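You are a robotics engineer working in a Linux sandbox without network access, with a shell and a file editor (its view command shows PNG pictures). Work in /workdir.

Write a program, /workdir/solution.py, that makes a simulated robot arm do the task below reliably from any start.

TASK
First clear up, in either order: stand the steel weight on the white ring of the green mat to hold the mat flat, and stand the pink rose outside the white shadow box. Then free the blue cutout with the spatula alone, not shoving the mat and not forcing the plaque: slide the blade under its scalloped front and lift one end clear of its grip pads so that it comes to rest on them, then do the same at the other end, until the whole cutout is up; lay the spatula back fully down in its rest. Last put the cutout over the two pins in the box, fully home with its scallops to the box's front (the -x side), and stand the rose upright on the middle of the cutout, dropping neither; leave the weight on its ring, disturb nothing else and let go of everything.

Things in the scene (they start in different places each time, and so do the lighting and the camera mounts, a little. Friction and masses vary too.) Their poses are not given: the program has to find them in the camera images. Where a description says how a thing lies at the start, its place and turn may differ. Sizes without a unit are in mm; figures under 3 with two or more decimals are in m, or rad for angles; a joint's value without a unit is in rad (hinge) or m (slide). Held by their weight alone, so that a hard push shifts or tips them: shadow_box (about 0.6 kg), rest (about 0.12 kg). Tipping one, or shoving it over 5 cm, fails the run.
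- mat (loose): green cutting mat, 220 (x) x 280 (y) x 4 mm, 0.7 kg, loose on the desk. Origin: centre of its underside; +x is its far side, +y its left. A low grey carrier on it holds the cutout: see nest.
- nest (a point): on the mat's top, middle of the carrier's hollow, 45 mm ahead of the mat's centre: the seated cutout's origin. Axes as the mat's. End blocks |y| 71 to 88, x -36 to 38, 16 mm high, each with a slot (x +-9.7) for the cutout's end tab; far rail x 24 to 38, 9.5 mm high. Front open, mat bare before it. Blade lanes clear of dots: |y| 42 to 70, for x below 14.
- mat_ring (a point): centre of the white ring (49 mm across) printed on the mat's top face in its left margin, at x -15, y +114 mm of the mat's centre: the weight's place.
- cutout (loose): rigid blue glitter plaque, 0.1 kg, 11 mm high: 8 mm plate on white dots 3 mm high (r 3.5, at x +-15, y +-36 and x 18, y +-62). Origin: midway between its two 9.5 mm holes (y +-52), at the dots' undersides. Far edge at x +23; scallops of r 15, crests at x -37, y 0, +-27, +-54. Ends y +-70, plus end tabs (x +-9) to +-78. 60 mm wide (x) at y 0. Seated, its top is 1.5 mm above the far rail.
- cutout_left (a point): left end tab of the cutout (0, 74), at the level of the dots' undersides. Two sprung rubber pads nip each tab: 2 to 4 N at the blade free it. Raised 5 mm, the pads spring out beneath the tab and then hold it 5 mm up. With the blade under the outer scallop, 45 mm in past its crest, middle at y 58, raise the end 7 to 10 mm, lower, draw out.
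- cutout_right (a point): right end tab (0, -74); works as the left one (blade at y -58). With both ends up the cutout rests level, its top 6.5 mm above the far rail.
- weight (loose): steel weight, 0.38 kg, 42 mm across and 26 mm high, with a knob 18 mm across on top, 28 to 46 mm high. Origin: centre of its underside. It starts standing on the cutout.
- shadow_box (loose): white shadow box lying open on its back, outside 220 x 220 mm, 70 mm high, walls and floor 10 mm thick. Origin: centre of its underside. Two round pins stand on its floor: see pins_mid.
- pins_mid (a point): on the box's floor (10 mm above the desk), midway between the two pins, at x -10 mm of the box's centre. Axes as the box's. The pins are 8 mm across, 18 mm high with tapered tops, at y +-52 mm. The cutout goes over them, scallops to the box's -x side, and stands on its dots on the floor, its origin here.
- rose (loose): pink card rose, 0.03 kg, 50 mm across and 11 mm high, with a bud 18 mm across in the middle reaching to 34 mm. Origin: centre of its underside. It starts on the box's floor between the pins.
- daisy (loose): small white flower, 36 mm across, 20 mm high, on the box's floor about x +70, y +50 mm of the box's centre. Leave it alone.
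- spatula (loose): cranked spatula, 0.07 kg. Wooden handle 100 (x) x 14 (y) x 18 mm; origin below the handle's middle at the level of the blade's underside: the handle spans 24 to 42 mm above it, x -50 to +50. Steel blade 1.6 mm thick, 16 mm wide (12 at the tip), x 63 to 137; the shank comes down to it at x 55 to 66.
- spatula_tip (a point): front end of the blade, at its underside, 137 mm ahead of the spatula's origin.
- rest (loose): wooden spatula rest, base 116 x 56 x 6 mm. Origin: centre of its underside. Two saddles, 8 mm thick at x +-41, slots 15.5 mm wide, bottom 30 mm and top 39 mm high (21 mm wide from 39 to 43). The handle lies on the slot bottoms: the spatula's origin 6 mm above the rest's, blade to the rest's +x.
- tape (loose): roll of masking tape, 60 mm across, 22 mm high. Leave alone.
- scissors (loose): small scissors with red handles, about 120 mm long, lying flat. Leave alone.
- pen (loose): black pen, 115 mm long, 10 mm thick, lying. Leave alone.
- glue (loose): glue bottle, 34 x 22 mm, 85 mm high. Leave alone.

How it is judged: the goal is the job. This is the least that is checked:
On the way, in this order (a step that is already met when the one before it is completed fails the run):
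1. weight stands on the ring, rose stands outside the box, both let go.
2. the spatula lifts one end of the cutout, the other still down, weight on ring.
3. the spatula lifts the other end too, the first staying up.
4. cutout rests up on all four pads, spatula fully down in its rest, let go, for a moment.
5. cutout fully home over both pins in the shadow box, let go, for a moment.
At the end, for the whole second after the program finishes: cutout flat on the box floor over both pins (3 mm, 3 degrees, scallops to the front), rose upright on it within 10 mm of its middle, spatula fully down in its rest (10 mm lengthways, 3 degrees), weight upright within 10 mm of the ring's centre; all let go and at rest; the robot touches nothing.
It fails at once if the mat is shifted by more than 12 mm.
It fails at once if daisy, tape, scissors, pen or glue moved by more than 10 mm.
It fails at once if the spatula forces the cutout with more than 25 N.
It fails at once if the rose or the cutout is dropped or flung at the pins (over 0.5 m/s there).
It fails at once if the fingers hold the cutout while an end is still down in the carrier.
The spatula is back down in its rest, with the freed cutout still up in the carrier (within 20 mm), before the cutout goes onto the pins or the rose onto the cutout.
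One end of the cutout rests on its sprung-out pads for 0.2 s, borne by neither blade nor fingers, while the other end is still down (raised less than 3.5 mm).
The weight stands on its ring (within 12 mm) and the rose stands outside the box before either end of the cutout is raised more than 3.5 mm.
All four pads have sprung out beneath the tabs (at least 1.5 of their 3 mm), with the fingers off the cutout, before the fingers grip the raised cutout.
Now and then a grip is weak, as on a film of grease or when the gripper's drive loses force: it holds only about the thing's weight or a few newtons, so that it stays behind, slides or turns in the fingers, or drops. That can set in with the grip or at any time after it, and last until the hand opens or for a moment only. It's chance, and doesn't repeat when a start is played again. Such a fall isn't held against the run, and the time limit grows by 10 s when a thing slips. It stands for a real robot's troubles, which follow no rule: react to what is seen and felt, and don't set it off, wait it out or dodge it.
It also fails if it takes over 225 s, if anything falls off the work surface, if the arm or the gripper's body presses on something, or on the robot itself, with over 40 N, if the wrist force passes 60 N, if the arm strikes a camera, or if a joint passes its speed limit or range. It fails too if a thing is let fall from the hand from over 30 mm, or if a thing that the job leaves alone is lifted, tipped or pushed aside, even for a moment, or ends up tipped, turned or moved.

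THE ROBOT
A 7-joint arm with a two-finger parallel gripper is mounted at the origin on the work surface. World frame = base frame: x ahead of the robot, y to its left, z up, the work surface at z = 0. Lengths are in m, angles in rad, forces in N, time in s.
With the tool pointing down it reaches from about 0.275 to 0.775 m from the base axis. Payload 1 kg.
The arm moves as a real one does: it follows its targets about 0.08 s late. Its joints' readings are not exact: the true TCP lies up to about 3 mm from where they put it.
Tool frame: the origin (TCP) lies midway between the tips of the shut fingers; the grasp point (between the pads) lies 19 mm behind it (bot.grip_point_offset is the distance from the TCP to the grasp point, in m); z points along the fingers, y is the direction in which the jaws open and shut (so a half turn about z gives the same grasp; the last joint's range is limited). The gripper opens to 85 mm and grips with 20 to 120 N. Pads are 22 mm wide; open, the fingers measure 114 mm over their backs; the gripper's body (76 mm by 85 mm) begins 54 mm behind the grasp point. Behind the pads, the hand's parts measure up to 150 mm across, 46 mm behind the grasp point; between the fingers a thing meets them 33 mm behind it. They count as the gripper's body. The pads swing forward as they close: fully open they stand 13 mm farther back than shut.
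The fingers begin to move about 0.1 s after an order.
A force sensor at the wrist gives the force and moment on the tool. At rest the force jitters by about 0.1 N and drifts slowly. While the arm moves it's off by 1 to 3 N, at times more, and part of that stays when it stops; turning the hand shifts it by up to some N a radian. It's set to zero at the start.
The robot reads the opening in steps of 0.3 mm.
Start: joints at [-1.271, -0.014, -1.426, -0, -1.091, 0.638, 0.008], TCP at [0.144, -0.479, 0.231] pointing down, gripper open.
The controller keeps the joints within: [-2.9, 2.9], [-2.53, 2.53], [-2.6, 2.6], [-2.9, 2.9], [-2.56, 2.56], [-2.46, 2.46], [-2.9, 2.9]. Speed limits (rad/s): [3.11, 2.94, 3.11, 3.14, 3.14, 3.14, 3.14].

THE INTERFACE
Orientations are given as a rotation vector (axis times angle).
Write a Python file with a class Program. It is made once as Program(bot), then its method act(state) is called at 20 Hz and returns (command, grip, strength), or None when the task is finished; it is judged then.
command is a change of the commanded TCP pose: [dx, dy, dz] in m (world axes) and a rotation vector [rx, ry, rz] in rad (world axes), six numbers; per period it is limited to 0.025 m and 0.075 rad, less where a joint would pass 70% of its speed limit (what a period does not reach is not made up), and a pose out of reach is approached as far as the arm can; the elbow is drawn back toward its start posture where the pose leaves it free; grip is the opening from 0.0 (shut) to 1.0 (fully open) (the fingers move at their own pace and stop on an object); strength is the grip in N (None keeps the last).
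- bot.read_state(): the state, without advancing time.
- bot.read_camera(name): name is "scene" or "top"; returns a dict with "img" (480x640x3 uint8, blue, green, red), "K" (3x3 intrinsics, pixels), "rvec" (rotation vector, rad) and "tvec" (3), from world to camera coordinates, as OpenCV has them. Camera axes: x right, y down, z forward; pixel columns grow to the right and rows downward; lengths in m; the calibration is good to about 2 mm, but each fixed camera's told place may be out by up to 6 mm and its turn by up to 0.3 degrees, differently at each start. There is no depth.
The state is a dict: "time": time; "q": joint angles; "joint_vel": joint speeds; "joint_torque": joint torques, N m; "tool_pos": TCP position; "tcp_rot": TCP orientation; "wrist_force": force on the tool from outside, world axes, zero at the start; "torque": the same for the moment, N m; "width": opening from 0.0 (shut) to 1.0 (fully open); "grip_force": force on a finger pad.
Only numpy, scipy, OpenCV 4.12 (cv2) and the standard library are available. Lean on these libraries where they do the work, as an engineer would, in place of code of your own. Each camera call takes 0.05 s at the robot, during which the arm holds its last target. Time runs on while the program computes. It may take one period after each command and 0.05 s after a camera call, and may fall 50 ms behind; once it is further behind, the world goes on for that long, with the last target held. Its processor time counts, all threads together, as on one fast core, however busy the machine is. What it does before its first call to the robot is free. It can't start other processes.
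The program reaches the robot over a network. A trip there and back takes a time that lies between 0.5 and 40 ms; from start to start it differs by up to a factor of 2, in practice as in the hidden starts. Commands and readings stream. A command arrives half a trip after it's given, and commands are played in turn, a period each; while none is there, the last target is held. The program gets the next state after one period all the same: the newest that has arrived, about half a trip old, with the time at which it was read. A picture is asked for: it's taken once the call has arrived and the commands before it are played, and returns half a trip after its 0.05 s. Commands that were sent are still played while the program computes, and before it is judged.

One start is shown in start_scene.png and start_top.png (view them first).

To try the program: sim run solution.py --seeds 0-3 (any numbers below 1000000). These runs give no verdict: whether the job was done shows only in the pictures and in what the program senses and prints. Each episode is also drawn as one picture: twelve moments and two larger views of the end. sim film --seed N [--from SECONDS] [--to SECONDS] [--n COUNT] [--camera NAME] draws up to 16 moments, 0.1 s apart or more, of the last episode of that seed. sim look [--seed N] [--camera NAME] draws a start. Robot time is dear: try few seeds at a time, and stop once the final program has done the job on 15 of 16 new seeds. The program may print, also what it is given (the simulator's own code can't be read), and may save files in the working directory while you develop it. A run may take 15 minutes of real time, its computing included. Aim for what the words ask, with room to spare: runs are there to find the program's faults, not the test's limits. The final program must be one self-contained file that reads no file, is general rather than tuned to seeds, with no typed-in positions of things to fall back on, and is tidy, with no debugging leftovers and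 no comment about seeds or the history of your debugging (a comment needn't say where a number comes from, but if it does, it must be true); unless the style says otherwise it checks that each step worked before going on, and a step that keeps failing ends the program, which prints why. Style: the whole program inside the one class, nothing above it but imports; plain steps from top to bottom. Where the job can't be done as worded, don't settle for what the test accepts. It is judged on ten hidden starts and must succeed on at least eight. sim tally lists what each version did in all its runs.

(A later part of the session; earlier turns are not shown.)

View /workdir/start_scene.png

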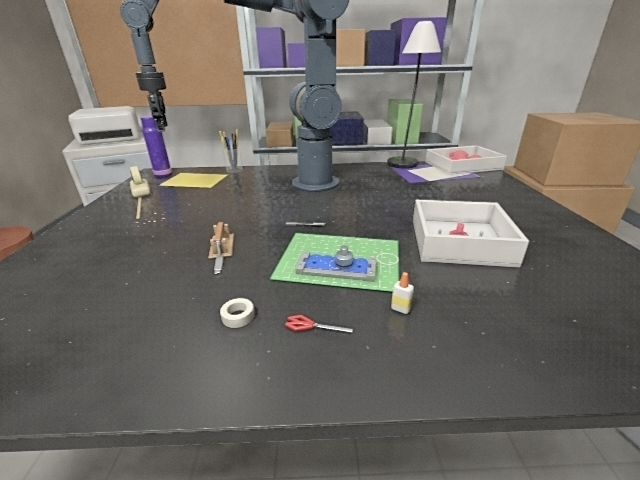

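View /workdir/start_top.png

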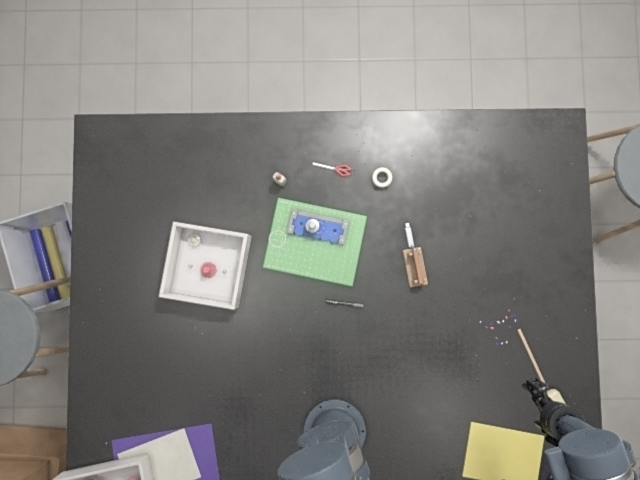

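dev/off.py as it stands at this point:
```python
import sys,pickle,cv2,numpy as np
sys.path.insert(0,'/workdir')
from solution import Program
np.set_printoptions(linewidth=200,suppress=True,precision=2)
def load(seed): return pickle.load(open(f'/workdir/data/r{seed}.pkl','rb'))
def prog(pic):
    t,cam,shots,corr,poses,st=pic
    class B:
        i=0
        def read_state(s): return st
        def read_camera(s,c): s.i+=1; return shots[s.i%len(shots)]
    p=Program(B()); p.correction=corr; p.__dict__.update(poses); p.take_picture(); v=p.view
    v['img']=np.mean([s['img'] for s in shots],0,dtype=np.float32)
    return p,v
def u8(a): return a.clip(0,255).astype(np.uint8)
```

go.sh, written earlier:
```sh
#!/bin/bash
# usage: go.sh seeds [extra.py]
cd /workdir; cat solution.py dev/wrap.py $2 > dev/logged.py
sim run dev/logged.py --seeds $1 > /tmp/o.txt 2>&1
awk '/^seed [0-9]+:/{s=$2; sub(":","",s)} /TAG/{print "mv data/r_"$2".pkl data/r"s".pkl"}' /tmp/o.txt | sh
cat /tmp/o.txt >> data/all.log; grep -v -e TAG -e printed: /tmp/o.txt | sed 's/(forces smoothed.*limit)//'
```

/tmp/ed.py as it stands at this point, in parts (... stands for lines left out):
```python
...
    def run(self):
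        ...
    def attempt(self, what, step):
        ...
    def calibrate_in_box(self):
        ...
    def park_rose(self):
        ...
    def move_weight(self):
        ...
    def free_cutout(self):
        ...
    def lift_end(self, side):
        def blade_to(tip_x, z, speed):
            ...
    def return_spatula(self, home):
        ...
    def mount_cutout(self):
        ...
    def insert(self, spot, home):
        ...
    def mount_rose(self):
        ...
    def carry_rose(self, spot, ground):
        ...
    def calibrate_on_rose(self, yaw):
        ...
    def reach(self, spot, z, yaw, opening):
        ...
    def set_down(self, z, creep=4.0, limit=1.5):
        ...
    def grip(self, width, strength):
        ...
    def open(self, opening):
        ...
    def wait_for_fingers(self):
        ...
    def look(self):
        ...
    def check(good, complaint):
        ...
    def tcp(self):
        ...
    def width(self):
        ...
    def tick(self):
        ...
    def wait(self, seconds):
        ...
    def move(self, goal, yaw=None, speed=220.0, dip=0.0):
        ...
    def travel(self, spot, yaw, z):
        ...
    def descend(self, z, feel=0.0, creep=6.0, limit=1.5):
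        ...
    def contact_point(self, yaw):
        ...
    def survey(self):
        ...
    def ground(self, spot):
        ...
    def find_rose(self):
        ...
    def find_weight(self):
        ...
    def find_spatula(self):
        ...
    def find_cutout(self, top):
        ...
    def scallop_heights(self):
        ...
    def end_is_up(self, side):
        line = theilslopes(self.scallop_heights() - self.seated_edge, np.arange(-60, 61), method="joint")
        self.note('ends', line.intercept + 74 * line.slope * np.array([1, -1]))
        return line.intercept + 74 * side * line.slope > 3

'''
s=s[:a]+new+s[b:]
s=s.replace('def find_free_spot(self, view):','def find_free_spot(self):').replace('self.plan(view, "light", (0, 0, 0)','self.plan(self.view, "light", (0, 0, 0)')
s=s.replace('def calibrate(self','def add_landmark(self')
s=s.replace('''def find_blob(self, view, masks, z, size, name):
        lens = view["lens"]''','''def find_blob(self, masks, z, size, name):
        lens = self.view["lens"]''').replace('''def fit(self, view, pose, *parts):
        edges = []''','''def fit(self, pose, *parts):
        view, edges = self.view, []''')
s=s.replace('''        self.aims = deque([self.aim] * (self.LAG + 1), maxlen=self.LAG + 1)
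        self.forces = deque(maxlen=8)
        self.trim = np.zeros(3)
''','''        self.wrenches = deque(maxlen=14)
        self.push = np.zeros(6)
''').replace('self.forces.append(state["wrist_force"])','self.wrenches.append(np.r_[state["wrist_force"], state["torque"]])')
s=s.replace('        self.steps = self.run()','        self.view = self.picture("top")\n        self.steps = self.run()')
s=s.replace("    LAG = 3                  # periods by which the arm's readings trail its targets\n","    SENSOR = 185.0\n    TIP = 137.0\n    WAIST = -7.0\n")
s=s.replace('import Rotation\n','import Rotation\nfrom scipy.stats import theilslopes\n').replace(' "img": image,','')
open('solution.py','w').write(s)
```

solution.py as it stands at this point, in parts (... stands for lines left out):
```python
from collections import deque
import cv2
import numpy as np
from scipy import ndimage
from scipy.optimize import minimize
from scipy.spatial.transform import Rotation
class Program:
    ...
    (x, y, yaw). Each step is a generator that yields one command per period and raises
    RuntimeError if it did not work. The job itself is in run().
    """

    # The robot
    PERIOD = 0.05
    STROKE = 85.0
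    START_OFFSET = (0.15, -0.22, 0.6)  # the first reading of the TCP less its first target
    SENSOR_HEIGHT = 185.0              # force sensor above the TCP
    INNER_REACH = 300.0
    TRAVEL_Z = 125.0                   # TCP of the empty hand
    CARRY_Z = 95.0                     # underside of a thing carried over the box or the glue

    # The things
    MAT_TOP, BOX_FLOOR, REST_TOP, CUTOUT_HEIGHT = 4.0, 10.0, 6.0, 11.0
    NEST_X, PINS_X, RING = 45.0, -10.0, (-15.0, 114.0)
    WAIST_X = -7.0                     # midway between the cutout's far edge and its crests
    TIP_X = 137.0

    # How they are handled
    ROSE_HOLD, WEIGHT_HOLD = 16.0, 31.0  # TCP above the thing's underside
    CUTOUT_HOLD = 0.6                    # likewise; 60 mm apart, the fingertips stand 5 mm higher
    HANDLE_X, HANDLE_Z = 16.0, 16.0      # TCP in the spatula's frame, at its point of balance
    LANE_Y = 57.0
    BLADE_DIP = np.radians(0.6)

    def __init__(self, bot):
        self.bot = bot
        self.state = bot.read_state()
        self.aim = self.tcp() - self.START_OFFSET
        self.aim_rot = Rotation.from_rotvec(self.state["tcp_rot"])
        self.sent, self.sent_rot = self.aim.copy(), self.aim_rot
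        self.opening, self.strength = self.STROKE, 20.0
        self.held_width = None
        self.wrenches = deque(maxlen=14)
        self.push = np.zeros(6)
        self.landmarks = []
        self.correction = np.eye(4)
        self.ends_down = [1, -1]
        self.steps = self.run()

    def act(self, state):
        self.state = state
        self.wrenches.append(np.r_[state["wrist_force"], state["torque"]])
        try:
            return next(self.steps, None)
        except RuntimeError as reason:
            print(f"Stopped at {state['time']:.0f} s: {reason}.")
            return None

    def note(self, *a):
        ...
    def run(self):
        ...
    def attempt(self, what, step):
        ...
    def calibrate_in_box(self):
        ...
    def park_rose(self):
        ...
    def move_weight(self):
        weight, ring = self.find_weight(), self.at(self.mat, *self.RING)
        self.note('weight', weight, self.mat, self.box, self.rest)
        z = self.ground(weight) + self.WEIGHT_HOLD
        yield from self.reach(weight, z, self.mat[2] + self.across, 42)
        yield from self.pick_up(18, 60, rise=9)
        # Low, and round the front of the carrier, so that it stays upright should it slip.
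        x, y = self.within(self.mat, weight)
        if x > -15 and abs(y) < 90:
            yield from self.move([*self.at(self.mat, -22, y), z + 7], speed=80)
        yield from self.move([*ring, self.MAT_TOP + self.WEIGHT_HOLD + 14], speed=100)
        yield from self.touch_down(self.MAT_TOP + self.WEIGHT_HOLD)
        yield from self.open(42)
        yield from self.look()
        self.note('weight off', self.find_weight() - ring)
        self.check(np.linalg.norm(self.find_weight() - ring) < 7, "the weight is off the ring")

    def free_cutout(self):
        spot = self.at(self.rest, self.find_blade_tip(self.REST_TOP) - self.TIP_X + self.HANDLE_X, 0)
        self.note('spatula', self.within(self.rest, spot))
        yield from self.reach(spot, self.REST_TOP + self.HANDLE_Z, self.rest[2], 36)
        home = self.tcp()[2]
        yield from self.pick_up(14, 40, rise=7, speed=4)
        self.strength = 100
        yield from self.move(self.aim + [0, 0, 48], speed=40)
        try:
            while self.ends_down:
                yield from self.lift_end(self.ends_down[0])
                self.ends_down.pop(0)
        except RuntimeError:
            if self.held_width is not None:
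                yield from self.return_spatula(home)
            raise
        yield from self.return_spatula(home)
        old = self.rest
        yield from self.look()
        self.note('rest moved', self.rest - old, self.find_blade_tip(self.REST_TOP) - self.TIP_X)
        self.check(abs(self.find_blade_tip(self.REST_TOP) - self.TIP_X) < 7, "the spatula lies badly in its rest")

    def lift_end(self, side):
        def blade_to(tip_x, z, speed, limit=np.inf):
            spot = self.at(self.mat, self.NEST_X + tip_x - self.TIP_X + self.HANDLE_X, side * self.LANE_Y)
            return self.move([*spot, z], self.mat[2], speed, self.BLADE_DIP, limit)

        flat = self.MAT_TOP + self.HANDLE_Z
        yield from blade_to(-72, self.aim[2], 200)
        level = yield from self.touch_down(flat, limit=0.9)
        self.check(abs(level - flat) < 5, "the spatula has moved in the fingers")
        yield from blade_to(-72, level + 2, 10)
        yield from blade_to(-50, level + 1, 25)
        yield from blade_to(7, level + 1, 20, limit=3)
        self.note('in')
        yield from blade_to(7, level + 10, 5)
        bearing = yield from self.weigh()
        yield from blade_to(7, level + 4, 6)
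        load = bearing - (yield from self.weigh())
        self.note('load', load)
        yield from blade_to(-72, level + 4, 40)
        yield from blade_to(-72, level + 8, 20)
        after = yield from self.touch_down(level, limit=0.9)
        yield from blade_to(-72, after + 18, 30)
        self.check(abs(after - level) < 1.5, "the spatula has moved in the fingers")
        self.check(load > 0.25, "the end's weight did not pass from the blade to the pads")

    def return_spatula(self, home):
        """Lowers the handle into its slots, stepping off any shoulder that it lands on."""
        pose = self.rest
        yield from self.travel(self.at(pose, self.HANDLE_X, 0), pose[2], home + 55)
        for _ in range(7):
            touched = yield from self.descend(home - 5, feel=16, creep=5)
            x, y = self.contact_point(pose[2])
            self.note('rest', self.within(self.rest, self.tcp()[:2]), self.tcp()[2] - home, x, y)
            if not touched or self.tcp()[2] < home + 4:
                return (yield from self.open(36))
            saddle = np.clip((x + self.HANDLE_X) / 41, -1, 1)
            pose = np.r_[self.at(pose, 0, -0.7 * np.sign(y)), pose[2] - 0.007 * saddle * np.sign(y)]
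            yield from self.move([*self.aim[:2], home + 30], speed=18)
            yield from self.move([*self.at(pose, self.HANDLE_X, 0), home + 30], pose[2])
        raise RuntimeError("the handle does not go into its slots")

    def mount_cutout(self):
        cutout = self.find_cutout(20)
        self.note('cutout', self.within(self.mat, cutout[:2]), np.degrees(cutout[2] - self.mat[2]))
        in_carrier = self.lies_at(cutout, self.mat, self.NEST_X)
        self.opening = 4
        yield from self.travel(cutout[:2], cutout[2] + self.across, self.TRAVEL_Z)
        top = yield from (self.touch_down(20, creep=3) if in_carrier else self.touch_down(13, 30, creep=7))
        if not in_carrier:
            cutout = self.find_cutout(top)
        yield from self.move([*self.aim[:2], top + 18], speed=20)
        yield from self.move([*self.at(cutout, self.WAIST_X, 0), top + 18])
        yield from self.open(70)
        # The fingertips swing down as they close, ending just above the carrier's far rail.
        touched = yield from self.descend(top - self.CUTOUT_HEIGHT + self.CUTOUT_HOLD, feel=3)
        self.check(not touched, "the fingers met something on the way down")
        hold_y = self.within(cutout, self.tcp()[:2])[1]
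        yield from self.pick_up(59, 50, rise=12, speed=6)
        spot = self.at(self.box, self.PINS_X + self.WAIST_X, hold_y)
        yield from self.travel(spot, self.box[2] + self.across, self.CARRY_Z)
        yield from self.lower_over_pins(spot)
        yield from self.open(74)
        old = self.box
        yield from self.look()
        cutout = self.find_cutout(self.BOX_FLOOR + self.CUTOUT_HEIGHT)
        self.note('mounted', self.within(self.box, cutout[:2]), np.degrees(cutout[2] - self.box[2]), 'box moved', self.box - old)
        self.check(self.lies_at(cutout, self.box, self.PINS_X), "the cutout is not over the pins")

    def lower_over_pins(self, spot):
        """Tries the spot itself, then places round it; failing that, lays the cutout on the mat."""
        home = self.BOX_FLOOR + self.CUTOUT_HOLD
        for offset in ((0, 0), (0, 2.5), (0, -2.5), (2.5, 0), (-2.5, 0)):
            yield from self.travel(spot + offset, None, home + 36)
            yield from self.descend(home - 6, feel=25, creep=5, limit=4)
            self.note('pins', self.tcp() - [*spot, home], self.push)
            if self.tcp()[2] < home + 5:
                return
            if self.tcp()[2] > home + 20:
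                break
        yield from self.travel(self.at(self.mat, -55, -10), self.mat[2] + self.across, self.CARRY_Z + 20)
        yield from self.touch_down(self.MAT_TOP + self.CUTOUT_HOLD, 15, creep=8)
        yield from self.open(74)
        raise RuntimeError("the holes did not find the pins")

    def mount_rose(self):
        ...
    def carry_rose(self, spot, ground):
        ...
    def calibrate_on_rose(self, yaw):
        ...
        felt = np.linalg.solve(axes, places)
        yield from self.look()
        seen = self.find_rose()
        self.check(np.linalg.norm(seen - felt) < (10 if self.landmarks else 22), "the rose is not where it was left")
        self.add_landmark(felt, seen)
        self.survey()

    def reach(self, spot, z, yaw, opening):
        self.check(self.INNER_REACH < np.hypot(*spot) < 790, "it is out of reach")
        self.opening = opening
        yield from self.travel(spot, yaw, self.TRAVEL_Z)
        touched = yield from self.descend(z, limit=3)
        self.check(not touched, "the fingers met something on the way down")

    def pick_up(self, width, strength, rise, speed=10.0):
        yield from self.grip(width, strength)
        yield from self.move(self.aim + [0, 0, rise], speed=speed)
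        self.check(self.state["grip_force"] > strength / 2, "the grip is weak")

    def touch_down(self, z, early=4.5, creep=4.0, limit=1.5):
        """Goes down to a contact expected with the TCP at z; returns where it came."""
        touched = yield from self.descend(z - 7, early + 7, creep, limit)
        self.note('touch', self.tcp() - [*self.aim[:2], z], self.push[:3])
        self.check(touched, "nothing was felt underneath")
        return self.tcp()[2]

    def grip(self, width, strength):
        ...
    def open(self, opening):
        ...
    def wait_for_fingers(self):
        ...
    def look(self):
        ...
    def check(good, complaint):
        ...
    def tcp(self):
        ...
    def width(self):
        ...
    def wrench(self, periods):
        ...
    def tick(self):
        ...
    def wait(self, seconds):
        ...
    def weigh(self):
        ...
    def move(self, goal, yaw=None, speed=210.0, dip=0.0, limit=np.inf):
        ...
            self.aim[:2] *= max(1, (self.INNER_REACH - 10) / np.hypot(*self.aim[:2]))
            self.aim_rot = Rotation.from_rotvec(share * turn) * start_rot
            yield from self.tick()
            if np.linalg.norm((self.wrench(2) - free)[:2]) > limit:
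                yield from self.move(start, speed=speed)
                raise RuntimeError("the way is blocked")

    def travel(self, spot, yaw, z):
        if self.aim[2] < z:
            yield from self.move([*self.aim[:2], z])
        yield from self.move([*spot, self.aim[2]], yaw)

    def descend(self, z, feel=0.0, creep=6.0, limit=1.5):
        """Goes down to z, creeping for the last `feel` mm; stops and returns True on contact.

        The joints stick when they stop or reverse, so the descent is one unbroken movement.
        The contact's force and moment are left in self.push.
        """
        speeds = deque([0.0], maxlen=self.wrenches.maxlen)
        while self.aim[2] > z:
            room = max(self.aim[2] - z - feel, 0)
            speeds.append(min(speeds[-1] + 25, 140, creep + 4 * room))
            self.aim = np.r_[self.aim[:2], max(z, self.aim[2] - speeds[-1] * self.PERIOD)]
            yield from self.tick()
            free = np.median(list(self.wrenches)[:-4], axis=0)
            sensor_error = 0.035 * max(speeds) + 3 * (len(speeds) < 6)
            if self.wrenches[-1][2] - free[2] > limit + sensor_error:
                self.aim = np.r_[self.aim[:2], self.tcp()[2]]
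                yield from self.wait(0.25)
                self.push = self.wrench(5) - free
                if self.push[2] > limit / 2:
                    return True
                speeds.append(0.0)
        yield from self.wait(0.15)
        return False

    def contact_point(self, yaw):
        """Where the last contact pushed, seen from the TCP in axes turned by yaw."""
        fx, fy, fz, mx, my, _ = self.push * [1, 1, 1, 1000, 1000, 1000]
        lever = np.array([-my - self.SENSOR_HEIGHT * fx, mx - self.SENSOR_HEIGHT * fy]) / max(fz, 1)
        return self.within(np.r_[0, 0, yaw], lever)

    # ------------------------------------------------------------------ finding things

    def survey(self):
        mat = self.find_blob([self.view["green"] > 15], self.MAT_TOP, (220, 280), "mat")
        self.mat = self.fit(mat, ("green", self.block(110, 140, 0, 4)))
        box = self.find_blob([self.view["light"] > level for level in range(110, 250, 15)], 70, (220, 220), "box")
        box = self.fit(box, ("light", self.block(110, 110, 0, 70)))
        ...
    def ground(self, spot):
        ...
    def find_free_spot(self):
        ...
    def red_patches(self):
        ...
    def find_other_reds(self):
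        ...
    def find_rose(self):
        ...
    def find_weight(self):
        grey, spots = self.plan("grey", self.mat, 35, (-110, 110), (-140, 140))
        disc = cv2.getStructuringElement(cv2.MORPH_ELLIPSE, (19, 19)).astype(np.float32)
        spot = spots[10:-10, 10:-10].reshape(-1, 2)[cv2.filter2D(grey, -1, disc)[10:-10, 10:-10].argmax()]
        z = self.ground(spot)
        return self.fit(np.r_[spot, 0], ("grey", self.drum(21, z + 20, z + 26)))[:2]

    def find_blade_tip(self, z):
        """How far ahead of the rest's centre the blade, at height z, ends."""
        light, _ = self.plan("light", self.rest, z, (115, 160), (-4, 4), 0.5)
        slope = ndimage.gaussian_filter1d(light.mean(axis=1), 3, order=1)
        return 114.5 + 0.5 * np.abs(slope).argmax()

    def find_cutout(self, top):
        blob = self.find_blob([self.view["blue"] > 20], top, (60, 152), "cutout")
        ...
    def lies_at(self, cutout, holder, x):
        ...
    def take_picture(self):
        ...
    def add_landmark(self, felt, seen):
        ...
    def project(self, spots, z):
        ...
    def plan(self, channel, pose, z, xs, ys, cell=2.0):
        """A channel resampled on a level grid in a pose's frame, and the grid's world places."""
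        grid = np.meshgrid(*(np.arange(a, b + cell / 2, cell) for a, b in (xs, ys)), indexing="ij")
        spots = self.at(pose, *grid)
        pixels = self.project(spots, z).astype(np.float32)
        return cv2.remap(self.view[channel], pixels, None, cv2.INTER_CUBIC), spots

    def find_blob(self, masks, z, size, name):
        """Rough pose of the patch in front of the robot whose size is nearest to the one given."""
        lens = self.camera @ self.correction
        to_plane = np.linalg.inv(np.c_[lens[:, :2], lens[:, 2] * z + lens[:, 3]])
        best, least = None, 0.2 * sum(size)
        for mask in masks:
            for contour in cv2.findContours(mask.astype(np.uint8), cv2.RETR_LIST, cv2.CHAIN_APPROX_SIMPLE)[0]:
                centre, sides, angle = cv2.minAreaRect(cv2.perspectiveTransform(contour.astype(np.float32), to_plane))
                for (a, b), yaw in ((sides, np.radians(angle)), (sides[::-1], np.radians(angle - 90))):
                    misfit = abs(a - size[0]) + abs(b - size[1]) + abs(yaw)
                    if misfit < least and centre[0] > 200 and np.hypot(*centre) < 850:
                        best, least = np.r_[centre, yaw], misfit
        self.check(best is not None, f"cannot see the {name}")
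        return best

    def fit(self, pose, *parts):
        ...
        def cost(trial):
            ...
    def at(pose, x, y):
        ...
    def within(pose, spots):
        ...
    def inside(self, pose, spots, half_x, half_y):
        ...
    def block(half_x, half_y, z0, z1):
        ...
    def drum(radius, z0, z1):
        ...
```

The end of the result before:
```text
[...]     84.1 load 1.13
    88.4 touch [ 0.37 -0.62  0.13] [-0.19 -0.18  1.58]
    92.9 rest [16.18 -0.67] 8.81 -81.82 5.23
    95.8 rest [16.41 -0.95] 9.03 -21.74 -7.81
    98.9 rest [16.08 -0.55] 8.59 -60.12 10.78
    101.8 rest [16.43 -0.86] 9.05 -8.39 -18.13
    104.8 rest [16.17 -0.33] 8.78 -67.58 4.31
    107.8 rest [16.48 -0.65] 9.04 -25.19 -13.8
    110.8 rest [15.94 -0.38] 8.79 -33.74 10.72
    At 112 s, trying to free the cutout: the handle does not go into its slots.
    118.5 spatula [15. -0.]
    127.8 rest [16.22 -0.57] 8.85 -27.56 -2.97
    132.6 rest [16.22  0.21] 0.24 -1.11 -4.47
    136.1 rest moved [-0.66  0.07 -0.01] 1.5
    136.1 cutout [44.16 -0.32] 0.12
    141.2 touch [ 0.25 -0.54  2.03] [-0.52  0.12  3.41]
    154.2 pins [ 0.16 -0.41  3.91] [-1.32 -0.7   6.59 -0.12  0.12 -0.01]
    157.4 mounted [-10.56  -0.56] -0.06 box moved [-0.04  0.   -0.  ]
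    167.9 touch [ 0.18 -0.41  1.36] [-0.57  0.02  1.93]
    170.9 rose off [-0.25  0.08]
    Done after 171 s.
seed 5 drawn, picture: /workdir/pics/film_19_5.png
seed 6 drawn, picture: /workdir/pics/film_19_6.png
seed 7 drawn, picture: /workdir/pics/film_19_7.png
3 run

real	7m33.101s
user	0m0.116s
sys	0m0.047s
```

```bash
cd /workdir; cat > dev/t5.py <<'E'
from off import *
from scipy.spatial.transform import Rotation as R
def show(seed,a,b,k,z=6):
    L,P,N=load(seed); rest=[p for p in P if p[0]<50][-1]; p,v=prog(rest); p.survey(); rest=p.rest; q=R.from_euler('z',-rest[2])
    W=np.array([np.r_[q.apply(s['wrist_force']),1e3*q.apply(s['torque'])] for s,*_ in L]); T=np.array([s['time'] for s,*_ in L])
    i0=np.searchsorted(T,a); w0=W[i0-z:i0].mean(0)
    for i in range(i0,np.searchsorted(T,b),k):
        s=L[i][0]; print('%.2f'%s['time'],p.within(rest,s['tool_pos'][:2]*1e3),'%.2f'%(s['tool_pos'][2]*1e3),'rpy',np.degrees((q*R.from_rotvec(s['tcp_rot'])*R.from_euler('x',np.pi)).as_rotvec()),(W[i:i+k].mean(0)-w0).round(1),round(s['width']*85,1))
    print()
if __name__=='__main__':
  show(7,52,55.5,3); show(6,51,54.6,3)
  for t in(92.9,95.8,98.9,101.8,104.8,107.8,110.8,127.8,132.6): show(7,t-.5,t-.1,5)
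E
python3 dev/t5.py
```

```text
52.02 [16.4  -0.64] 23.30 rpy [-0.02 -0.11 -0.05] [-0.1 -0.   0.  -9.4  8.4  2.4] 35.9
52.17 [16.46 -0.72] 23.29 rpy [-0.03 -0.12 -0.05] [-0.2 -0.2  0.3  1.3 31.3  0.9] 26.6
52.32 [16.56 -0.85] 23.36 rpy [-0.05 -0.14 -0.05] [-0.8  0.3  6.5 64.2 96.3  0.7] 13.3
52.47 [16.56 -0.85] 23.37 rpy [-0.05 -0.14 -0.05] [ -0.8   0.3   6.4  66.1 100.5   1. ] 13.3
52.62 [16.56 -0.85] 23.37 rpy [-0.05 -0.14 -0.05] [-0.8  0.3  6.4 66.7 99.9  2.8] 13.3
52.77 [16.56 -0.85] 23.38 rpy [-0.05 -0.14 -0.05] [ -0.7   0.3   6.3  69.6 104.4   2.4] 13.3
52.92 [16.57 -0.86] 23.38 rpy [-0.06 -0.14 -0.05] [ -0.8   0.4   6.4  72.1 100.3   1.2] 13.3
53.07 [16.56 -0.83] 23.37 rpy [-0.05 -0.14 -0.05] [   0.2   -0.9    5.8 -140.1  -80.3    9.1] 13.3
53.22 [16.52 -0.78] 23.37 rpy [-0.05 -0.14 -0.05] [   1.    -1.3    6.7 -240.4 -227.4    7.5] 13.3
53.37 [16.35 -0.59] 23.36 rpy [-0.02 -0.11 -0.05] [   1.6   -1.5    8.9 -284.8 -312.2   10.2] 13.3
53.52 [16.16 -0.38] 23.34 rpy [ 0.01 -0.09 -0.05] [   1.4   -1.5    8.6 -276.  -322.9   10. ] 13.3
53.67 [15.81  0.04] 23.38 rpy [ 0.07 -0.04 -0.05] [   0.7   -1.2    6.2 -217.8 -270.     4.9] 13.3
53.82 [15.54  0.36] 23.38 rpy [ 0.11 -0.   -0.05] [   0.7   -0.8    4.1 -156.1 -217.4   -0.5] 13.3
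53.97 [14.96  1.02] 23.53 rpy [ 0.21  0.09 -0.05] [  0.   -0.1  -0.6 -42.6 -14.1   7.1] 13.3
54.12 [14.89  1.11] 25.71 rpy [ 0.25  0.12 -0.05] [ -0.   -0.1  -1.  -17.2   0.    5.4] 13.3
54.27 [15.92 -0.09] 28.74 rpy [ 0.07 -0.04 -0.05] [-0.1  0.1 -1.4 29.8  5.3 -3.1] 12.2
54.42 [16.06 -0.25] 29.89 rpy [ 0.04 -0.06 -0.05] [-0.1  0.1 -1.4 -6.2  2.6  4.9] 12.2
54.57 [15.95 -0.13] 32.79 rpy [ 0.06 -0.05 -0.05] [-0.2  0.1 -1.2 -9.7  3.7  2.8] 12.2
54.72 [16.09 -0.29] 40.24 rpy [ 0.04 -0.06 -0.05] [  0.4  -0.6  -1.6 -11.6  10.9   0.4] 12.2
54.87 [16.32 -0.53] 50.99 rpy [-0.   -0.1  -0.05] [ -0.2  -0.3  -1.1 -13.5   4.6  -2.5] 12.2
55.02 [16.46 -0.72] 62.38 rpy [-0.03 -0.13 -0.05] [ -0.3  -0.4  -1.2 -16.8   5.3  -2.1] 12.2
55.17 [16.51 -0.77] 71.69 rpy [-0.04 -0.13 -0.04] [ -0.1  -0.2  -0.9 -12.2  13.6   2.2] 12.2
55.32 [16.47 -0.71] 77.01 rpy [-0.03 -0.13 -0.04] [  0.2  -0.3  -0.8 -11.9  -0.2  -6.9] 12.2
55.47 [16.29 -0.5 ] 78.24 rpy [ 0.   -0.1  -0.04] [  0.1   0.   -1.1 -15.    4.3   0.5] 12.2

51.04 [17.87 -0.32] 23.31 rpy [ 0.01 -0.15  0.01] [ 0.   0.1 -0.1  1.2 -1.1 -6.7] 34.5
51.19 [17.81  0.03] 23.34 rpy [ 0.06 -0.15 -0.  ] [ -0.4  -0.7   7.2 -61.1  69.5  13.7] 13.3
51.34 [17.87  0.08] 23.38 rpy [ 0.07 -0.16 -0.  ] [ -0.1  -0.3   5.6 -59.4  15.8  16.8] 13.3
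51.49 [17.87  0.07] 23.36 rpy [ 0.07 -0.16 -0.  ] [  -0.5   -0.5    5.9 -110.9   89.    14. ] 13.3
51.64 [17.87  0.08] 23.35 rpy [ 0.07 -0.16 -0.  ] [ -0.2  -0.3   7.  -69.9  37.8   6.1] 13.3
51.79 [17.87  0.08] 23.35 rpy [ 0.08 -0.17 -0.  ] [  0.3   0.2   7.6  10.3 -60.9   1.8] 13.3
51.94 [17.86  0.07] 23.35 rpy [ 0.08 -0.17 -0.  ] [   1.2    0.8    8.   138.8 -224.1   -7.5] 13.3
52.09 [17.8   0.02] 23.34 rpy [ 0.08 -0.17 -0.  ] [   1.9    1.5    9.3  233.2 -318.3  -19.9] 13.3
52.24 [17.61 -0.14] 23.33 rpy [ 0.05 -0.14 -0.  ] [   1.8    1.4    9.6  259.1 -337.9  -29.2] 13.3
52.39 [17.2  -0.51] 23.35 rpy [ 0.   -0.08 -0.01] [   1.3    0.9    6.8  184.  -295.6  -19.6] 13.3
52.54 [16.8  -0.82] 23.36 rpy [-0.04 -0.02 -0.  ] [   0.9    0.8    4.9  148.4 -268.7  -10.9] 13.3
52.69 [16.3  -1.23] 23.41 rpy [-0.1   0.05 -0.  ] [  0.1   0.4  -0.1  69.8 -71.5 -18.6] 13.3
52.84 [15.47 -1.91] 24.25 rpy [-0.24  0.21 -0.  ] [ -0.3   0.2  -0.8   9.6  -9.7 -10.4] 13.3
52.99 [16.49 -1.07] 27.15 rpy [-0.12  0.07 -0.  ] [ -0.    0.2  -0.9  18.8 -11.3 -10.2] 13.3
53.14 [17.2  -0.48] 29.34 rpy [-0.02 -0.04 -0.  ] [ 0.1  0.1 -1.  15.2 -5.7 -9.6] 13.3
53.29 [17.26 -0.43] 29.88 rpy [-0.01 -0.06 -0.  ] [  0.   -0.   -0.8   7.5 -11.6  -5.8] 12.2
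53.44 [17.08 -0.59] 31.31 rpy [-0.04 -0.03 -0.  ] [-0.2  0.3 -0.8 -3.1 -8.7 -5.8] 12.2
53.59 [17.09 -0.57] 36.86 rpy [-0.04 -0.03 -0.  ] [-0.7 -0.  -0.  -0.8  4.1  0.3] 12.2
53.74 [17.34 -0.35] 46.60 rpy [-0.   -0.07 -0.01] [-0.4 -0.5 -0.8  8.4 -7.7 -5. ] 12.2
53.89 [17.57 -0.18] 58.08 rpy [ 0.03 -0.11 -0.01] [ -0.1   0.1  -1.1  14.8 -12.7  -3.4] 12.2
54.04 [17.67 -0.1 ] 68.48 rpy [ 0.04 -0.13 -0.01] [ -0.1   0.1  -0.5   6.9  -6.5 -10.2] 12.2
54.19 [17.66 -0.11] 75.49 rpy [ 0.04 -0.12 -0.01] [ -0.2   0.2  -0.7  12.6  -3.8 -17.6] 12.2
54.34 [17.51 -0.23] 78.15 rpy [ 0.02 -0.1  -0.01] [-0.2  0.  -1.  15.8 -7.9 -7.1] 12.2
54.49 [17.35 -0.35] 78.23 rpy [-0.   -0.07 -0.01] [-0.1  0.  -1.3 13.3 -5.3 -8.4] 12.2

92.42 [16.11 -0.66] 33.19 rpy [-0.01 -0.08 -0.05] [ 0.3  0.1  1.  14.6  9.5 -3.4] 12.2
92.67 [16.22 -0.63] 32.15 rpy [-0.01 -0.08 -0.04] [ 0.3  0.2  1.6 51.8 90.3 -5.8] 12.2

95.32 [16.44 -0.9 ] 33.71 rpy [-0.   -0.08  0.39] [ 0.   0.  -0.2 -6.3  0.5  0.5] 12.2
95.57 [16.45 -0.91] 32.44 rpy [-0.   -0.08  0.4 ] [ -0.1   0.4   3.   51.4  74.6 -16. ] 12.2

98.42 [15.85 -0.69] 32.91 rpy [-0.   -0.07  0.27] [ -0.2  -0.2   0.9 -20.5  84.7   0.2] 12.2
98.67 [16.12 -0.54] 31.93 rpy [-0.01 -0.08  0.3 ] [ -0.6  -0.2   2.8 -15.3 265.5   5.6] 12.2

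101.32 [16.46 -0.79] 33.72 rpy [-0.   -0.08  0.74] [-0.   0.3 -0.1  8.8  0.2  8.1] 12.2
101.57 [16.52 -0.76] 32.46 rpy [ 0.   -0.08  0.74] [ -0.8   0.3   3.   -5.3 164.2   6.2] 12.2

104.32 [15.96 -0.46] 33.45 rpy [ 0.01 -0.09  0.74] [ 0.1 -0.2 -0.1 -3.9  5.6 -4.5] 12.2
104.57 [16.19 -0.29] 32.23 rpy [ 0.01 -0.09  0.77] [ -0.   -0.1   2.2  14.9 171.2 -13.2] 12.2

107.32 [16.51 -0.6 ] 33.44 rpy [ 0.01 -0.09  1.21] [ 0.   0.4  0.6 14.1  4.4 -4.7] 12.2
107.57 [16.53 -0.62] 32.34 rpy [ 0.01 -0.09  1.21] [ -0.1   0.8   3.3  84.2 103.4 -21.2] 12.2

110.32 [15.62 -0.65] 33.18 rpy [-0.01 -0.06  1.05] [-0.4 -0.   0.7 -5.4 49.7  2.7] 12.2
110.57 [15.97 -0.37] 32.11 rpy [-0.01 -0.06  1.09] [ -1.   -0.    2.9  -5.2 269.1  16.2] 12.2

127.34 [16.32 -0.26] 33.48 rpy [ 0.   -0.09 -0.44] [-0.1  0.1  0.5 -2.3  9.4 -1.5] 12.2
127.59 [16.34 -0.28] 32.31 rpy [ 0.   -0.09 -0.44] [-0.3  0.3  1.9 46.  86.4 -0.7] 12.2

132.14 [16.36  0.48] 24.39 rpy [ 0.01 -0.08 -0.55] [-0.2  0.1  1.2 33.  24.3 -4. ] 12.2
132.39 [16.37  0.45] 23.56 rpy [ 0.01 -0.08 -0.55] [ -1.    1.3   6.6 224.1 186.6  -6.7] 12.2
```

```bash
cd /workdir; cat > /tmp/ed.py <<'E'
s=open('solution.py').read()
def rep(a,b):
    global s
    assert s.count(a)==1,(a,s.count(a)); s=s.replace(a,b)
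rep('self.tcp() - self.START_OFFSET','self.tcp() + self.START_OFFSET')
rep("# the first reading of the TCP less its first target","# the TCP's first target less its first reading")
rep("    SENSOR_HEIGHT = 185.0              # force sensor above the TCP\n","")
rep("        self.push = np.zeros(6)\n","")
rep("        self.ends_down = [1, -1]\n","        self.ends_down = [1, -1]\n        self.slot = None  # while the spatula is out: the hand's pose and height that put it back\n")
rep("    TIP_X = 137.0\n","    TIP_X = 137.0\n    LYING_DIP = np.radians(-12.4)      # a spatula lying on its heel and the end of its handle\n")
a=s.index('    def free_cutout'); b=s.index('    def mount_cutout')
s=s[:a]+'''    def free_cutout(self):
        if self.slot is not None:
            yield from self.retrieve_spatula()
        if self.ends_down or not self.spatula_home:
            yield from self.take_spatula()
            while self.ends_down:
                try:
                    yield from self.lift_end(self.ends_down[0])
                except RuntimeError:
                    if self.held_width is not None:
                        yield from self.lay_spatula_on_mat(self.ends_down[0])
                    raise
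                self.ends_down.pop(0)
            yield from self.return_spatula()

    def take_spatula(self):
        """Leaves the rest brushing one side of the slots, which tells exactly where they are."""
        rest = self.rest
        x = self.find_blade_tip() - self.TIP_X + self.HANDLE_X
        side = np.copysign(1, -self.within(rest, np.zeros(2))[1])
        self.note('spatula', x)
        yield from self.reach(self.at(rest, np.clip(x, 8, 22), 0), self.REST_TOP + self.HANDLE_Z, rest[2], 36)
        home = self.tcp()[2]
        self.spatula_home = False
        yield from self.pick_up(14, 40, [*self.at((0, 0, rest[2]), 0, 1.2 * side), 6], speed=4)
        yield from self.wait(0.5)
        y = self.within(rest, self.tcp()[:2])[1] - 0.75 * side
        self.slot = np.r_[self.at(rest, self.HANDLE_X - 1.5, y), rest[2]], home
        self.note('slot', side, y, self.tcp()[2] - home)
        self.strength = 100
        yield from self.move([*self.aim[:2], home + 55], speed=40)

    def lift_end(self, side):
        flat = self.MAT_TOP + self.HANDLE_Z
        yield from self.move_blade(side, -72, self.aim[2], 200)
        level = yield from self.touch_down(flat, limit=0.9)
        self.check(abs(level - flat) < 5 and self.grip_is_firm(), "the spatula is slipping")
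        yield from self.move_blade(side, -72, level + 2, 10)
        yield from self.move_blade(side, -50, level + 1.1, 25)
        yield from self.move_blade(side, 7, level + 1.1, 20, limit=3)
        self.note('in')
        yield from self.move_blade(side, 7, level + 10, 5)
        bearing = yield from self.weigh()
        yield from self.move_blade(side, 7, level + 4.5, 6)
        load = bearing - (yield from self.weigh())
        self.note('load', load)
        yield from self.move_blade(side, -72, level + 4.5, 40)
        yield from self.move_blade(side, -72, level + 8, 20)
        # If the blade meets the mat where it did before, it rose as far as the hand did.
        after = yield from self.touch_down(level, limit=0.9)
        self.check(abs(after - level) < 1.5 and self.grip_is_firm(), "the spatula is slipping")
        self.check(load > 0.25, "the end's weight did not pass from the blade to the pads")
        yield from self.move_blade(side, -72, level + 18, 30)

    def return_spatula(self):
        """Lowers the handle into its slots, trying to either side if it lands on a shoulder."""
        pose, home = self.slot
        yield from self.travel(pose[:2], pose[2], home + 55)
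        for offset in (0.7, -0.7, 1.5, -1.5, 0, None):
            yield from self.descend(home - 6, feel=17, creep=5)
            self.note('rest', self.within(pose, self.tcp()[:2]), self.tcp()[2] - home)
            if self.tcp()[2] < home + 4:
                break
            self.check(offset is not None, "the handle does not go into its slots")
            yield from self.move([*self.at(pose, 0, offset), home + 30], speed=18)
        yield from self.open(36)
        self.slot = None
        old = self.rest
        yield from self.look()
        self.note('rest moved', self.rest - old, self.find_blade_tip() - self.TIP_X)
        self.check(abs(self.find_blade_tip() - self.TIP_X) < 7, "the spatula lies badly in its rest")
        self.spatula_home = True

    def lay_spatula_on_mat(self, side):
        """Puts a badly held spatula down across the mat's bare front, to be gripped anew."""
        yield from self.move_blade(side, -72, max(self.aim[2], self.MAT_TOP + self.HANDLE_Z) + 5, 20)
        yield from self.move([*self.at(self.mat, -72, 45 * side), self.aim[2]], self.mat[2] - 1.1 * side, 40)
        yield from self.descend(self.MAT_TOP + self.HANDLE_Z, feel=np.inf, limit=6)
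        yield from self.open(17)

    def retrieve_spatula(self):
        """Brings the spatula back to its rest if it is lying loose."""
        handle = self.find_blob([self.view["wood"] > 25], 22, (102, 14))
        if handle is None:
            return
        handle = self.fit(handle, ("wood", self.block(51, 7, 16, 30)))
        self.note('handle', handle)
        spot = self.at(handle, 19, 0)
        yield from self.reach(spot, self.ground(spot) + 7.5, handle[2], 36, self.LYING_DIP)
        yield from self.pick_up(14, 40, [0, 0, 6])
        self.check(self.width() < 15, "the spatula lies on its side")
        yield from self.return_spatula()

'''+s[b:]
rep("        self.slot = None  #","        self.spatula_home = True\n        self.slot = None  #")
rep('''            cutout = self.find_cutout(top)
''','''            cutout = self.find_cutout(top)
            if top < self.BOX_FLOOR + self.CUTOUT_HEIGHT + 3 and self.lies_at(cutout, self.box, self.PINS_X):
                return
''')
rep('pick_up(18, 60, rise=9)','pick_up(18, 60, [0, 0, 9])'); rep('rise=12, speed=6','[0, 0, 12], speed=6'); rep('rise=8)','[0, 0, 8])')
rep('''    def pick_up(self, width, strength, rise, speed=10.0):
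        yield from self.grip(width, strength)
        yield from self.move(self.aim + [0, 0, rise], speed=speed)
        self.check(self.state["grip_force"] > strength / 2, "the grip is weak")
''','''    def pick_up(self, width, strength, lift, speed=10.0):
        yield from self.grip(width, strength)
        yield from self.move(self.aim + lift, speed=speed)
        self.check(self.grip_is_firm(), "the grip is weak")

    def grip_is_firm(self):
        return self.state["grip_force"] > self.strength / 2

    def move_blade(self, side, tip_x, z, speed, limit=np.inf):
        """Brings the blade's tip to tip_x of the nest, in the lane on that side, with the TCP at z."""
        spot = self.at(self.mat, self.NEST_X + tip_x - self.TIP_X + self.HANDLE_X, side * self.LANE_Y)
        yield from self.move([*spot, z], self.mat[2], speed, self.BLADE_DIP, limit)
''')
rep('def reach(self, spot, z, yaw, opening):','def reach(self, spot, z, yaw, opening, dip=0.0):')
rep('''self.travel(spot, yaw, self.TRAVEL_Z)
        touched''','''self.travel(spot, yaw, self.TRAVEL_Z, dip)
        touched''')
rep('def travel(self, spot, yaw, z):','def travel(self, spot, yaw, z, dip=0.0):'); rep('self.aim[2]], yaw)\n','self.aim[2]], yaw, dip=dip)\n')
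rep('self.descend(z - 7, early + 7, creep, limit)','self.descend(z - 6, early + 6, creep, limit)')
rep(", self.push[:3])",")"); rep(", self.push)",")")
rep("        The contact's force and moment are left in self.push.\n","")
rep('''                self.push = self.wrench(5) - free
                if self.push[2] > limit / 2:''','''                if self.wrench(5)[2] - free[2] > limit / 2:''')
a=s.index('    def contact_point'); b=s.index('    # ------------------------------------------------------------------ finding')
s=s[:a]+s[b:]
s=s.replace('self.wrenches.append(np.r_[state["wrist_force"], state["torque"]])','self.forces.append(state["wrist_force"])').replace('wrenches','forces').replace('wrench(','force(')
rep('''    def find_blade_tip(self, z):
        """How far ahead of the rest's centre the blade, at height z, ends."""
        light, _ = self.plan("light", self.rest, z,''','''    def find_blade_tip(self):
        """How far ahead of the rest's centre the resting spatula's blade ends."""
        light, _ = self.plan("light", self.rest, self.REST_TOP,''')
rep('def find_blob(self, masks, z, size, name):','def find_blob(self, masks, z, size, name=None):')
rep('''is nearest to the one given."""''','''is nearest to the one given.

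        A named thing must be there; without a name, None means that nothing fits.
        """''')
rep('self.check(best is not None, f','self.check(best is not None or name is None, f')
rep('if self.tcp()[2] < home + 5:','if self.tcp()[2] < home + 6:')
open('solution.py','w').write(s)
E
python3 /tmp/ed.py
cat > dev/inj.py <<'E'

_Logged = Program
class Program(_Logged):
    """Fault injection: (index of the grip, delay, opening mm, duration)."""
    def act(s, st):
        r = super().act(st)
        if r is None: return r
        if not hasattr(s,'plan_'):
            s.plan_ = list(min(PLANS.items(), key=lambda kv: np.hypot(*(np.array(kv[0])-s.mat[:2])))[1]); s.on=None
        g=[(t,a[1]) for t,a in s.N if a[0]=='grip']
        if s.on is None and s.plan_ and g and s.held_width is not None:
            strength,delay,w,dur=s.plan_[0]
            if s.strength==strength and st['time']>g[-1][0]+delay:
                s.on=(st['time']+dur,w); s.plan_.pop(0); s.note('INJECT',strength,w)
        if s.on:
            if st['time']>s.on[0] or s.opening>0: s.on=None
            else: return r[0],s.on[1]/85,r[2]
        return r
E
cat > dev/p1.py <<'E'
PLANS={(528,-66):[(100,13,13.9,99)],(523,46):[(25,3.0,22,.4),(60,1.4,22,.4),(50,3.4,66,.4)]}
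E
time dev/go.sh 7-9 "dev/inj.py dev/p1.py" </dev/null >/dev/null 2>&1 & sleep 0; wait; grep -v -e TAG -e printed /tmp/o.txt
```

```text
seed 7: ran (186.42 s, 1.04 s of it while the program computed)
  peaks (forces smoothed over 0.04 s; joint_speed as a share of its limit): {'wrist_N': 18.45, 'joint_speed': 0.67}
    16.6 cal [476.95 258.04] [-0.62 -2.4 ] 0j
    27.4 touch [-0.03 -0.19 -0.12]
    36.8 cal [ 407.62 -248.  ] [ 1.41 -2.09] (-0.0011+0.0037j)
    36.8 weight [573.37 -67.68] [528.46 -64.12  -0.05] [490.38 258.55   0.02] [ 470.42 -353.88    0.24]
    45.5 touch [-0.08 -0.26  0.2 ]
    48.4 weight off [-0.84 -2.37]
    48.4 spatula 16.0
    54.6 slot -1.0 -0.36 5.81
    60.1 touch [0.12 0.1  0.32]
    65.6 INJECT 100 13.9
    65.8 WEAK 1.87 13.82
    68.2 load 0.64
    73.6 touch [-0.15 -0.17 -6.06]
    77.1 weak over 1.55 13.82
    At 77 s, trying to free the cutout: nothing was felt underneath.
    80.6 handle [452.    -0.29  -1.16]
    88.6 rest [0.41 2.31] 11.38
    90.8 rest [0.63 3.06] 11.31
    94.6 rest [0.27 1.67] 2.59
    98.1 rest moved [-1.4   1.84 -0.01] 0.5
    98.1 spatula 16.5
    102.5 WEAK 5.87 13.82
    103.4 weak over 42.34 13.29
    104.4 slot -1.0 2.22 5.91
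    109.4 touch [-0.06  2.39  2.12]
    117.5 load 1.15
    121.4 touch [-0.29  2.38  0.24]
    124.6 touch [-0.04  2.52  2.05]
    132.7 load 1.03
    136.7 touch [-0.15  2.51 -0.06]
    140.6 rest [0.08 2.07] 11.04
    142.8 rest [0.5  3.02] 10.96
    146.7 rest [0.35 1.81] 2.26
    150.3 rest moved [-1.05  3.64 -0.02] -1.5
    150.3 cutout [44.29 -0.28] 0.35
    155.0 touch [-0.21  2.48  2.02]
    167.9 pins [-0.23  2.57  2.79]
    171.1 mounted [-10.58   0.49] -0.26 box moved [-0.4  2.  -0. ]
    181.6 touch [-0.2   2.38  0.48]
    184.6 rose off [-0.87 -0.43]
    Done after 185 s.
seed 8: ran (34.57 s, 0.51 s of it while the program computed)
  peaks (forces smoothed over 0.04 s; joint_speed as a share of its limit): {'wrist_N': 9.62, 'joint_speed': 0.42}
    18.1 cal [592.54 366.  ] [ 1.89 -2.83] 0j
    25.8 INJECT 25 22
    25.9 WEAK 0.0 18.34
    At 26 s, trying to stand the rose outside the box: it slipped out of the fingers.
    26.4 weak over 0.0 6.38
    At 29 s, trying to stand the rose outside the box: cannot see the rose.
    At 30 s, trying to stand the rose outside the box: cannot see the rose.
    At 32 s, trying to stand the rose outside the box: cannot see the rose.
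    Stopped at 33 s: could not stand the rose outside the box.
seed 9: ran (193.12 s, 1.21 s of it while the program computed)
  peaks (forces smoothed over 0.04 s; joint_speed as a share of its limit): {'wrist_N': 17.69, 'joint_speed': 0.42}
    15.1 cal [ 517.08 -303.02] [6.26 3.03] 0j
    22.3 INJECT 25 22
    22.5 WEAK 0.0 18.34
    At 23 s, trying to stand the rose outside the box: it slipped out of the fingers.
    23.0 weak over 0.0 6.38
    35.0 touch [ 0.04 -0.15  0.31]
    44.9 cal [583.9  239.87] [7.97 2.72] (-0.0002-0.003j)
    44.9 weight [555.94  36.38] [515.81  42.83  -0.07] [ 520.21 -315.47    0.11] [381.27 292.09   0.12]
    50.0 INJECT 60 22
    50.1 WEAK 0.0 21.79
    At 51 s, trying to stand the weight on its ring: it slipped out of the fingers.
    50.6 weak over 0.0 6.38
    53.6 weight [503.1   40.42] [515.77  42.76  -0.07] [ 520.23 -315.46    0.11] [381.22 292.01   0.12]
    61.6 touch [-0.03 -0.27  0.48]
    64.5 weight off [-0.26 -1.11]
    64.5 spatula 13.5
    69.4 WEAK 3.84 13.82
    70.4 weak over 44.11 13.02
    71.3 slot 1.0 0.47 5.9
    75.7 touch [ 0.06 -0.05  2.09]
    At 84 s, trying to free the cutout: the way is blocked.
    87.3 handle [440.9  109.22  -1.17]
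    96.9 rest [-0.14  0.1 ] 2.24
    100.1 rest moved [-0.85 -0.05  0.  ] 0.0
    100.1 spatula 16.0
    106.0 slot 1.0 -0.49 0.08
    110.8 touch [0.09 0.06 0.34]
    At 119 s, trying to free the cutout: the way is blocked.
    122.1 handle [443.58 109.97  -1.18]
    131.8 rest [-0.16  0.08] 2.15
    134.9 rest moved [-0.7   0.03 -0.  ] -0.5
    134.9 spatula 15.5
    140.8 slot 1.0 -0.45 0.08
    142.1 WEAK 9.53 13.82
    142.2 weak over 100.26 11.96
    145.0 touch [ 0.06 -0.13  2.86]
    At 153 s, trying to free the cutout: the way is blocked.
    156.4 handle [445.88 110.27  -1.19]
    166.1 rest [-0.18  0.09] 2.14
    169.2 rest moved [-0.75  0.02  0.  ] 0.0
    169.2 spatula 16.0
    175.1 slot 1.0 -0.68 0.07
    179.8 touch [0.05 0.07 0.51]
    At 188 s, trying to free the cutout: the way is blocked.
    Stopped at 191 s: could not free the cutout.
seed 7 drawn, picture: /workdir/pics/film_22_7.png
seed 8 drawn, picture: /workdir/pics/film_22_8.png
seed 9 drawn, picture: /workdir/pics/film_22_9.png
3 run

real	9m44.450s
user	0m0.110s
sys	0m0.044s
```

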